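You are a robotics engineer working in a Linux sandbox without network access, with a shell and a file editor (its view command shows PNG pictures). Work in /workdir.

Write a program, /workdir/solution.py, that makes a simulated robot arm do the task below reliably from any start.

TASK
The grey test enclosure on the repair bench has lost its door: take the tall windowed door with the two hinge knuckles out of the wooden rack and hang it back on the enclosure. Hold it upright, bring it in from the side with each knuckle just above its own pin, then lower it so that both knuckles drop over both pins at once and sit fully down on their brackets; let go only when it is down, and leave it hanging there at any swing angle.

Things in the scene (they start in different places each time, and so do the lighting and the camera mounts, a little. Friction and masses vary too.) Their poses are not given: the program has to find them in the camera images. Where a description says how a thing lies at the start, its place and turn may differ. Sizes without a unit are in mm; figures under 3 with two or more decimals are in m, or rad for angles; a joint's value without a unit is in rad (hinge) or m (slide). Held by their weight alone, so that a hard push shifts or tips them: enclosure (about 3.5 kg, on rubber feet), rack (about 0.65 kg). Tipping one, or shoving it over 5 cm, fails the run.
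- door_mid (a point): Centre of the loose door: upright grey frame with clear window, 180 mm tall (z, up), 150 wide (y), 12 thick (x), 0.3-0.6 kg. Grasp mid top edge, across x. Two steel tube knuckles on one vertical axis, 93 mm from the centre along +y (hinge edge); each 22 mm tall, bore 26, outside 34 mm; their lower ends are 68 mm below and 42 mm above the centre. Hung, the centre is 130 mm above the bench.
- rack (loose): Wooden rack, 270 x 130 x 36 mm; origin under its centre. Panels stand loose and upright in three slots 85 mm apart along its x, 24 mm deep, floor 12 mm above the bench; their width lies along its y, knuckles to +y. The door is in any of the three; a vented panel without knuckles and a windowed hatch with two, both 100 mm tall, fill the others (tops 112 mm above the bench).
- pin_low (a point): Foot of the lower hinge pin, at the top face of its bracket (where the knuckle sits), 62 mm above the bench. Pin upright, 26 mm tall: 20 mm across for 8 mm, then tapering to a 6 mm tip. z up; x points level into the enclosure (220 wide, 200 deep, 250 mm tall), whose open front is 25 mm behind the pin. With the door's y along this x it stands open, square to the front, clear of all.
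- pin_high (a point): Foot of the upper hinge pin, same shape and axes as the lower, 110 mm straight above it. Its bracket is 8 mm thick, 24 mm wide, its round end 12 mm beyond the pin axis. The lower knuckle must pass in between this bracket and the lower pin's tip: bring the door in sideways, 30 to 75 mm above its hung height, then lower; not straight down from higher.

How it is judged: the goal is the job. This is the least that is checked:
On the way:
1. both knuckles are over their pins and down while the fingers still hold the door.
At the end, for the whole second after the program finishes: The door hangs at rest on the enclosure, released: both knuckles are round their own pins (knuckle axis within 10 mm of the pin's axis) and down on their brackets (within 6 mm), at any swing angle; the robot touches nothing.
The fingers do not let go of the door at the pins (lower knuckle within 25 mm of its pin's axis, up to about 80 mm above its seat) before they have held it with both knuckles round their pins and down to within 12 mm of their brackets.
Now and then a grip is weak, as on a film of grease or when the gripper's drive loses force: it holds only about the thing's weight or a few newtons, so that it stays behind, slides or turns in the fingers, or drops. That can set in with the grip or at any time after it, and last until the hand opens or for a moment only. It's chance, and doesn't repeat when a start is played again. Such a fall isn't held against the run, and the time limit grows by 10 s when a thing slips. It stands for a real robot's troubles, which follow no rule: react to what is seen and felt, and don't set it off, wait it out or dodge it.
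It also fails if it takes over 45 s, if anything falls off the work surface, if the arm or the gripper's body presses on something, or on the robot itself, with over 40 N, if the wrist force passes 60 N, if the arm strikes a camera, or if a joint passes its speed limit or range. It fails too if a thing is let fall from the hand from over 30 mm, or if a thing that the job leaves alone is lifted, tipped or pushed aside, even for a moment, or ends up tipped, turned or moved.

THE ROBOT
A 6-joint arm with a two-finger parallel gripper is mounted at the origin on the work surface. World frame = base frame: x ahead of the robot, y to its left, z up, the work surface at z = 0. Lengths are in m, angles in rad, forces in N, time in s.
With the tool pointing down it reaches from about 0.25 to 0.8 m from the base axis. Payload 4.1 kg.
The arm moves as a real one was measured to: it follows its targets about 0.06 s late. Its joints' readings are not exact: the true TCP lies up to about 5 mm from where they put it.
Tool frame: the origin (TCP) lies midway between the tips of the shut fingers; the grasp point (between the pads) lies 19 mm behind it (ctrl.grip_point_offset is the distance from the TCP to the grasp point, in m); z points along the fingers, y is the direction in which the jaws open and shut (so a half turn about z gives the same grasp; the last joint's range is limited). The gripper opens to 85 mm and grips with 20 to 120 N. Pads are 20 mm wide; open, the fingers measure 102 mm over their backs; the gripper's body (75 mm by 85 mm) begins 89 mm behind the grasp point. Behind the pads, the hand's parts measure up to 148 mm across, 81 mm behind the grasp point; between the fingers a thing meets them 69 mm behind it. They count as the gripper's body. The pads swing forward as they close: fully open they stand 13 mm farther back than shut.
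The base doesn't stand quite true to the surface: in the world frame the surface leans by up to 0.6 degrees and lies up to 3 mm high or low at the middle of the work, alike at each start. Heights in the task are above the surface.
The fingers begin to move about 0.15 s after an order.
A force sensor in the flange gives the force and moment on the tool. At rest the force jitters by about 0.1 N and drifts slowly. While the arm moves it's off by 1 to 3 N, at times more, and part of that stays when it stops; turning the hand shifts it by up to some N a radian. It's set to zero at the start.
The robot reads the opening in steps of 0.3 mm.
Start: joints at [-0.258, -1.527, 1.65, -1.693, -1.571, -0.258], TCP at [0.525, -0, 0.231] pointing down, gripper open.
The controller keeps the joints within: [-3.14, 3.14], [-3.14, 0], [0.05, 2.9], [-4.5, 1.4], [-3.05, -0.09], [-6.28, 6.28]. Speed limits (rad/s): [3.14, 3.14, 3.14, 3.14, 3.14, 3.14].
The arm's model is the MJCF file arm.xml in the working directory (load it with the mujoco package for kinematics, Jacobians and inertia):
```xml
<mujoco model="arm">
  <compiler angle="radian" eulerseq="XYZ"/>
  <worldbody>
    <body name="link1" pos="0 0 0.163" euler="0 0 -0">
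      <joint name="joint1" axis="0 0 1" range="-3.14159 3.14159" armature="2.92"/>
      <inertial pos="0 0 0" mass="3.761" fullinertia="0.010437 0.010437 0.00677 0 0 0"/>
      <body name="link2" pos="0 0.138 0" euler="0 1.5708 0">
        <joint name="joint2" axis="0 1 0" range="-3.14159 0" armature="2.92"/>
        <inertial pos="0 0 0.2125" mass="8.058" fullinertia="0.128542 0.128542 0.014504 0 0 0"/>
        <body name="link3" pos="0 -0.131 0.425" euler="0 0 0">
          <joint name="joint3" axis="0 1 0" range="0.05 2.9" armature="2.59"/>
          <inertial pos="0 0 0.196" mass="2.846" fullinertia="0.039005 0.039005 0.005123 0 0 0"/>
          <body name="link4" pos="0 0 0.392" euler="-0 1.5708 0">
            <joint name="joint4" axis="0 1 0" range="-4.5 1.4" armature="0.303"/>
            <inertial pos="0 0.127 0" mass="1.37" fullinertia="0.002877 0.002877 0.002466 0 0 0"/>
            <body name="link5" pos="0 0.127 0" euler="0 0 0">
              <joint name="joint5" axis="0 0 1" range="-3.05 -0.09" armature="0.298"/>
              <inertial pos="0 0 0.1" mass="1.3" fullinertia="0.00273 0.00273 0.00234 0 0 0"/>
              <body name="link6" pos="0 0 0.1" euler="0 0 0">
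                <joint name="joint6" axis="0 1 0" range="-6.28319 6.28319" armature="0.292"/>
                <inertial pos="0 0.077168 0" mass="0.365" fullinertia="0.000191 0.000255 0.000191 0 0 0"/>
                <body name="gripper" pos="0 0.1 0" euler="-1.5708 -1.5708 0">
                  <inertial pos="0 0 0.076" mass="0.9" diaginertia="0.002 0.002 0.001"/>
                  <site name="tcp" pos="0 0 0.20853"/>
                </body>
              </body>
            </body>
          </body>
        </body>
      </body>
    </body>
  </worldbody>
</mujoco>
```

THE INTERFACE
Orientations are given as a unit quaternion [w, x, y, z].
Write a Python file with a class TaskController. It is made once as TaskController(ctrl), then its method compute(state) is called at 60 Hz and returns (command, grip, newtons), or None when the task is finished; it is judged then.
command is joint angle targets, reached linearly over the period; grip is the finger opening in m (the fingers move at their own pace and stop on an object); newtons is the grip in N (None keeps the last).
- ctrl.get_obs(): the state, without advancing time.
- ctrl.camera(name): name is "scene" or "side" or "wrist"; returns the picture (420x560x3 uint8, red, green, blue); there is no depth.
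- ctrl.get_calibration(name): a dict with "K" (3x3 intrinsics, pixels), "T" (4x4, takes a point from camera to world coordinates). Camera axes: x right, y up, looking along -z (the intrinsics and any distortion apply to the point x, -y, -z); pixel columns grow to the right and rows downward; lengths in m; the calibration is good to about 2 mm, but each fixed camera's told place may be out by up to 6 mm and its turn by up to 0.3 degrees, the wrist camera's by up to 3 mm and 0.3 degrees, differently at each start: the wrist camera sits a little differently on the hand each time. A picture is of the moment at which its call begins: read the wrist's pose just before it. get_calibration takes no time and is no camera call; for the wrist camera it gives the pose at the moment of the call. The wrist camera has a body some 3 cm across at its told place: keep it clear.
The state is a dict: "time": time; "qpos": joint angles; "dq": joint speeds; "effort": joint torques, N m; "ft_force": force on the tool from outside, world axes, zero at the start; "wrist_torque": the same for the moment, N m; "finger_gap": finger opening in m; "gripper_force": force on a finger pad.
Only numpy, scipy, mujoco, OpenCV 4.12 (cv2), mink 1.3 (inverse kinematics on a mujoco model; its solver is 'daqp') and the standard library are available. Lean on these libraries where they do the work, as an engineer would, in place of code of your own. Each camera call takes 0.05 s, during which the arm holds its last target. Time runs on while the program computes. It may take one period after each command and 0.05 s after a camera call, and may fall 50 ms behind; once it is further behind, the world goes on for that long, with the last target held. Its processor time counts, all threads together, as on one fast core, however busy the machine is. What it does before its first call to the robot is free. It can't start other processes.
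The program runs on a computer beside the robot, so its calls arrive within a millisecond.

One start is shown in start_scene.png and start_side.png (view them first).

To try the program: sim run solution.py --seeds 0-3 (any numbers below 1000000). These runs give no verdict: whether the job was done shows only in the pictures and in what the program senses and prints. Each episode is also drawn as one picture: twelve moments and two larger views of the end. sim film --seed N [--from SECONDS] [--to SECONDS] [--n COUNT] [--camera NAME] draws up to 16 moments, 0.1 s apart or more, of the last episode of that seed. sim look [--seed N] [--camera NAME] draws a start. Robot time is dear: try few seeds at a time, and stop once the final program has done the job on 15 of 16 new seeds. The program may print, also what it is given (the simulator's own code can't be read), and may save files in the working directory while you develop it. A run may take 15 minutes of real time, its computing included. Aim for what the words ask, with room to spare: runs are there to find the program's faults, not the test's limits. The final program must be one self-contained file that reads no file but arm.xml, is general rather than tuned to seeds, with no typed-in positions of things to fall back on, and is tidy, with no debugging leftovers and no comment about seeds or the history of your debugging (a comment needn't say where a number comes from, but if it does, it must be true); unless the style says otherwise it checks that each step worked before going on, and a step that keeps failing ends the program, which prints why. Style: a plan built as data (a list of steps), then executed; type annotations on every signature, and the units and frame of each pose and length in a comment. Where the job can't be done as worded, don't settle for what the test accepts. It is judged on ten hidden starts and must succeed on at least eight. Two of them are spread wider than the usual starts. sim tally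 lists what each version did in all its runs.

View /workdir/start_scene.png

View /workdir/start_side.png

```bash
cd /workdir; ls -la; cat arm.xml; sim --help; sim run --help; sim look --help; sim film --help; nproc; python -V
```

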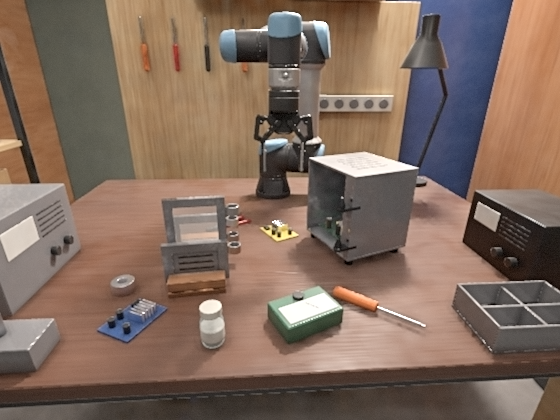

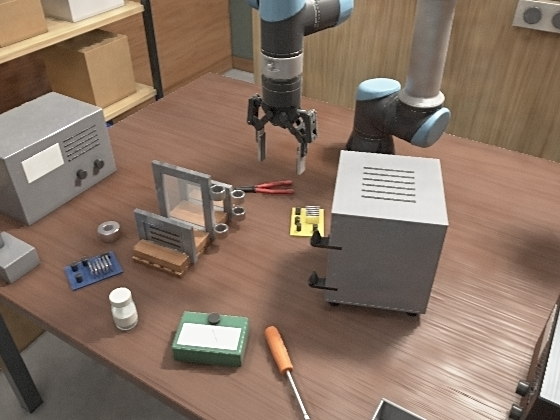

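```text
total 684
drwxr-xr-x  3 agent agent   4096 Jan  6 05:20 .
drwxr-xr-x 23 root  root    4096 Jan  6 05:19 ..
-rw-r--r--  1 agent agent   1909 Jan  1  1970 arm.xml
drwxr-xr-x  2 agent agent   4096 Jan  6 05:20 pics
-rw-r--r--  1 agent agent 322163 Jan  1  1970 start_scene.png
-rw-r--r--  1 agent agent 356579 Jan  1  1970 start_side.png
<mujoco model="arm">
  <compiler angle="radian" eulerseq="XYZ"/>
  <worldbody>
    <body name="link1" pos="0 0 0.163" euler="0 0 -0">
      <joint name="joint1" axis="0 0 1" range="-3.14159 3.14159" armature="2.92"/>
      <inertial pos="0 0 0" mass="3.761" fullinertia="0.010437 0.010437 0.00677 0 0 0"/>
      <body name="link2" pos="0 0.138 0" euler="0 1.5708 0">
        <joint name="joint2" axis="0 1 0" range="-3.14159 0" armature="2.92"/>
        <inertial pos="0 0 0.2125" mass="8.058" fullinertia="0.128542 0.128542 0.014504 0 0 0"/>
        <body name="link3" pos="0 -0.131 0.425" euler="0 0 0">
          <joint name="joint3" axis="0 1 0" range="0.05 2.9" armature="2.59"/>
          <inertial pos="0 0 0.196" mass="2.846" fullinertia="0.039005 0.039005 0.005123 0 0 0"/>
          <body name="link4" pos="0 0 0.392" euler="-0 1.5708 0">
            <joint name="joint4" axis="0 1 0" range="-4.5 1.4" armature="0.303"/>
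            <inertial pos="0 0.127 0" mass="1.37" fullinertia="0.002877 0.002877 0.002466 0 0 0"/>
            <body name="link5" pos="0 0.127 0" euler="0 0 0">
              <joint name="joint5" axis="0 0 1" range="-3.05 -0.09" armature="0.298"/>
              <inertial pos="0 0 0.1" mass="1.3" fullinertia="0.00273 0.00273 0.00234 0 0 0"/>
              <body name="link6" pos="0 0 0.1" euler="0 0 0">
                <joint name="joint6" axis="0 1 0" range="-6.28319 6.28319" armature="0.292"/>
                <inertial pos="0 0.077168 0" mass="0.365" fullinertia="0.000191 0.000255 0.000191 0 0 0"/>
                <body name="gripper" pos="0 0.1 0" euler="-1.5708 -1.5708 0">
                  <inertial pos="0 0 0.076" mass="0.9" diaginertia="0.002 0.002 0.001"/>
                  <site name="tcp" pos="0 0 0.20853"/>
                </body>
              </body>
            </body>
          </body>
        </body>
      </body>
    </body>
  </worldbody>
</mujoco>usage: sim [-h] {run,look,film,tally} ...

positional arguments:
  {run,look,film,tally}

options:
  -h, --help            show this help message and exit
usage: sim run [-h] [--seeds SEEDS] [--film] program

positional arguments:
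  program

options:
  -h, --help     show this help message and exit
  --seeds SEEDS
  --film
usage: sim look [-h] [--seed SEED] [--camera CAMERA]

options:
  -h, --help       show this help message and exit
  --seed SEED
  --camera CAMERA
usage: sim film [-h] [--seed SEED] [--from START] [--to STOP] [--n N]
                [--camera CAMERA]

options:
  -h, --help       show this help message and exit
  --seed SEED
  --from START
  --to STOP
  --n N
  --camera CAMERA
4
Python 3.13.15
```

```bash
cd /workdir; for s in 1 2 3 4 5 6 7 8; do sim look --seed $s; done; sim look --seed 1 --camera wrist; ls pics; sim tally
```

```text
picture: /workdir/pics/look_1.png
picture: /workdir/pics/look_2.png
picture: /workdir/pics/look_3.png
picture: /workdir/pics/look_4.png
picture: /workdir/pics/look_5.png
picture: /workdir/pics/look_6.png
picture: /workdir/pics/look_7.png
picture: /workdir/pics/look_8.png
picture: /workdir/pics/look_9.png
look_1.png
look_2.png
look_3.png
look_4.png
look_5.png
look_6.png
look_7.png
look_8.png
look_9.png
no runs yet
```

```bash
cd /workdir; python -c "
import cv2,numpy as np
im=[cv2.imread(f'pics/look_{i}.png') for i in range(1,10)]
print([i.shape for i in im])
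cv2.imwrite('m.png',np.vstack([np.hstack(im[i:i+3]) for i in (0,3,6)]))"
```

View /workdir/m.png

```text
[(420, 560, 3), (420, 560, 3), (420, 560, 3), (420, 560, 3), (420, 560, 3), (420, 560, 3), (420, 560, 3), (420, 560, 3), (420, 560, 3)]
```

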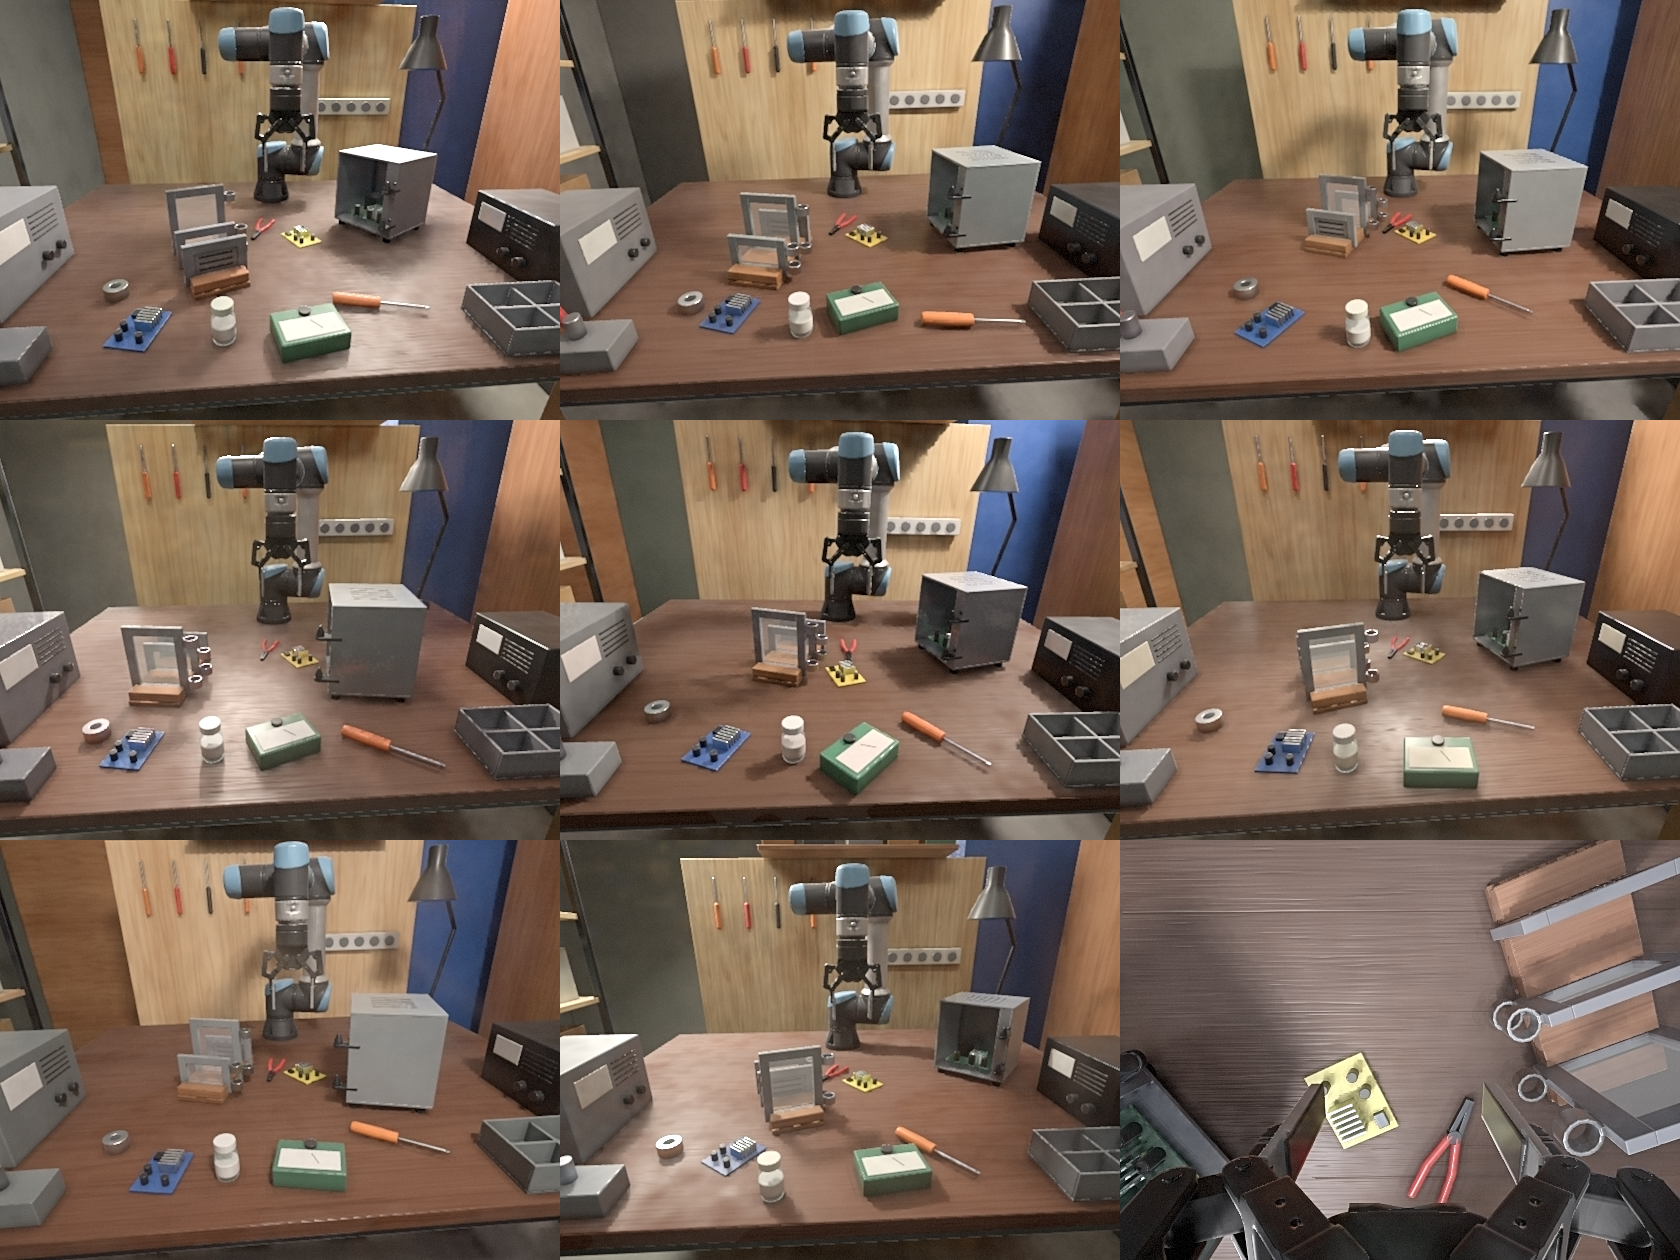

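```bash
cd /workdir; mkdir -p d; cat > probe0.py <<'E'
import numpy as np, pickle, time
class TaskController:
    def __init__(s,ctrl):
        s.c=ctrl
    def compute(s,st):
        np.set_printoptions(precision=4,suppress=True)
        print(st, s.c.grip_point_offset, [a for a in dir(s.c) if not a.startswith('_')])
        for n in ('scene','side','wrist'):
            print(n,s.c.get_calibration(n))
        return None
E
sim run probe0.py --seeds 1; python -c "
import mujoco,numpy as np
np.set_printoptions(precision=4,suppress=True)
m=mujoco.MjModel.from_xml_path('arm.xml');d=mujoco.MjData(m);d.qpos[:]=[-0.258, -1.527, 1.65, -1.693, -1.571, -0.258];mujoco.mj_forward(m,d);print(d.site_xpos,d.site_xmat.reshape(3,3))"
```

```text
seed 1: ran (1.3 s)
  peaks (forces smoothed over 0.04 s; joint_speed as a share of its limit): {'wrist_N': 0.02, 'joint_speed': 0.0}
  printed:
    {'time': 0.0, 'qpos': array([-0.2581, -1.5271,  1.6496, -1.6932, -1.5708, -0.2581]), 'dq': array([-0.0001,  0.0002, -0.0015, -0.    ,  0.0017,  0.0014]), 'effort': array([ -0.1789, -24.8266, -22.951 ,  -2.5171,   0.0009,   0.0086]), 'ft_force': array([0., 0., 0.]), 'wrist_torque': array([0.0076, 0.0051, 0.0029]), 'gripper_force': 0.0, 'finger_gap': 0.085273} 0.0188 ['IKError', 'camera', 'get_calibration', 'get_obs', 'grip_point_offset']
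    scene {'K': array([[331.7515,   0.    , 281.0089],
           [  0.    , 331.7515, 216.9539],
           [  0.    ,   0.    ,   1.    ]]), 'T': array([[ 0.0885, -0.3688,  0.9253,  1.3461],
           [ 0.996 ,  0.019 , -0.0877, -0.083 ],
           [ 0.0147,  0.9293,  0.369 ,  0.4389],
           [ 0.    ,  0.    ,  0.    ,  1.    ]])}
    side {'K': array([[516.8549,   0.    , 276.9942],
           [  0.    , 516.8549, 209.5918],
           [  0.    ,   0.    ,   1.    ]]), 'T': array([[-0.5223, -0.5147,  0.6799,  1.31  ],
           [ 0.8526, -0.3028,  0.4258,  0.4752],
           [-0.0133,  0.8021,  0.597 ,  0.8083],
           [ 0.    ,  0.    ,  0.    ,  1.    ]])}
    wrist {'K': array([[345.507 ,   0.    , 280.6641],
           [  0.    , 345.507 , 205.3947],
           [  0.    ,   0.    ,   1.    ]]), 'T': array([[-0.0007,  0.9699,  0.2433,  0.5985],
           [-1.    , -0.0007, -0.    ,  0.0039],
           [ 0.0002, -0.2433,  0.9699,  0.4196],
           [ 0.    ,  0.    ,  0.    ,  1.    ]])}
1 run
[[0.5248 0.     0.2309]] [[ 1.      0.     -0.0008]
 [ 0.     -1.      0.    ]
 [-0.0008 -0.     -1.    ]]
```

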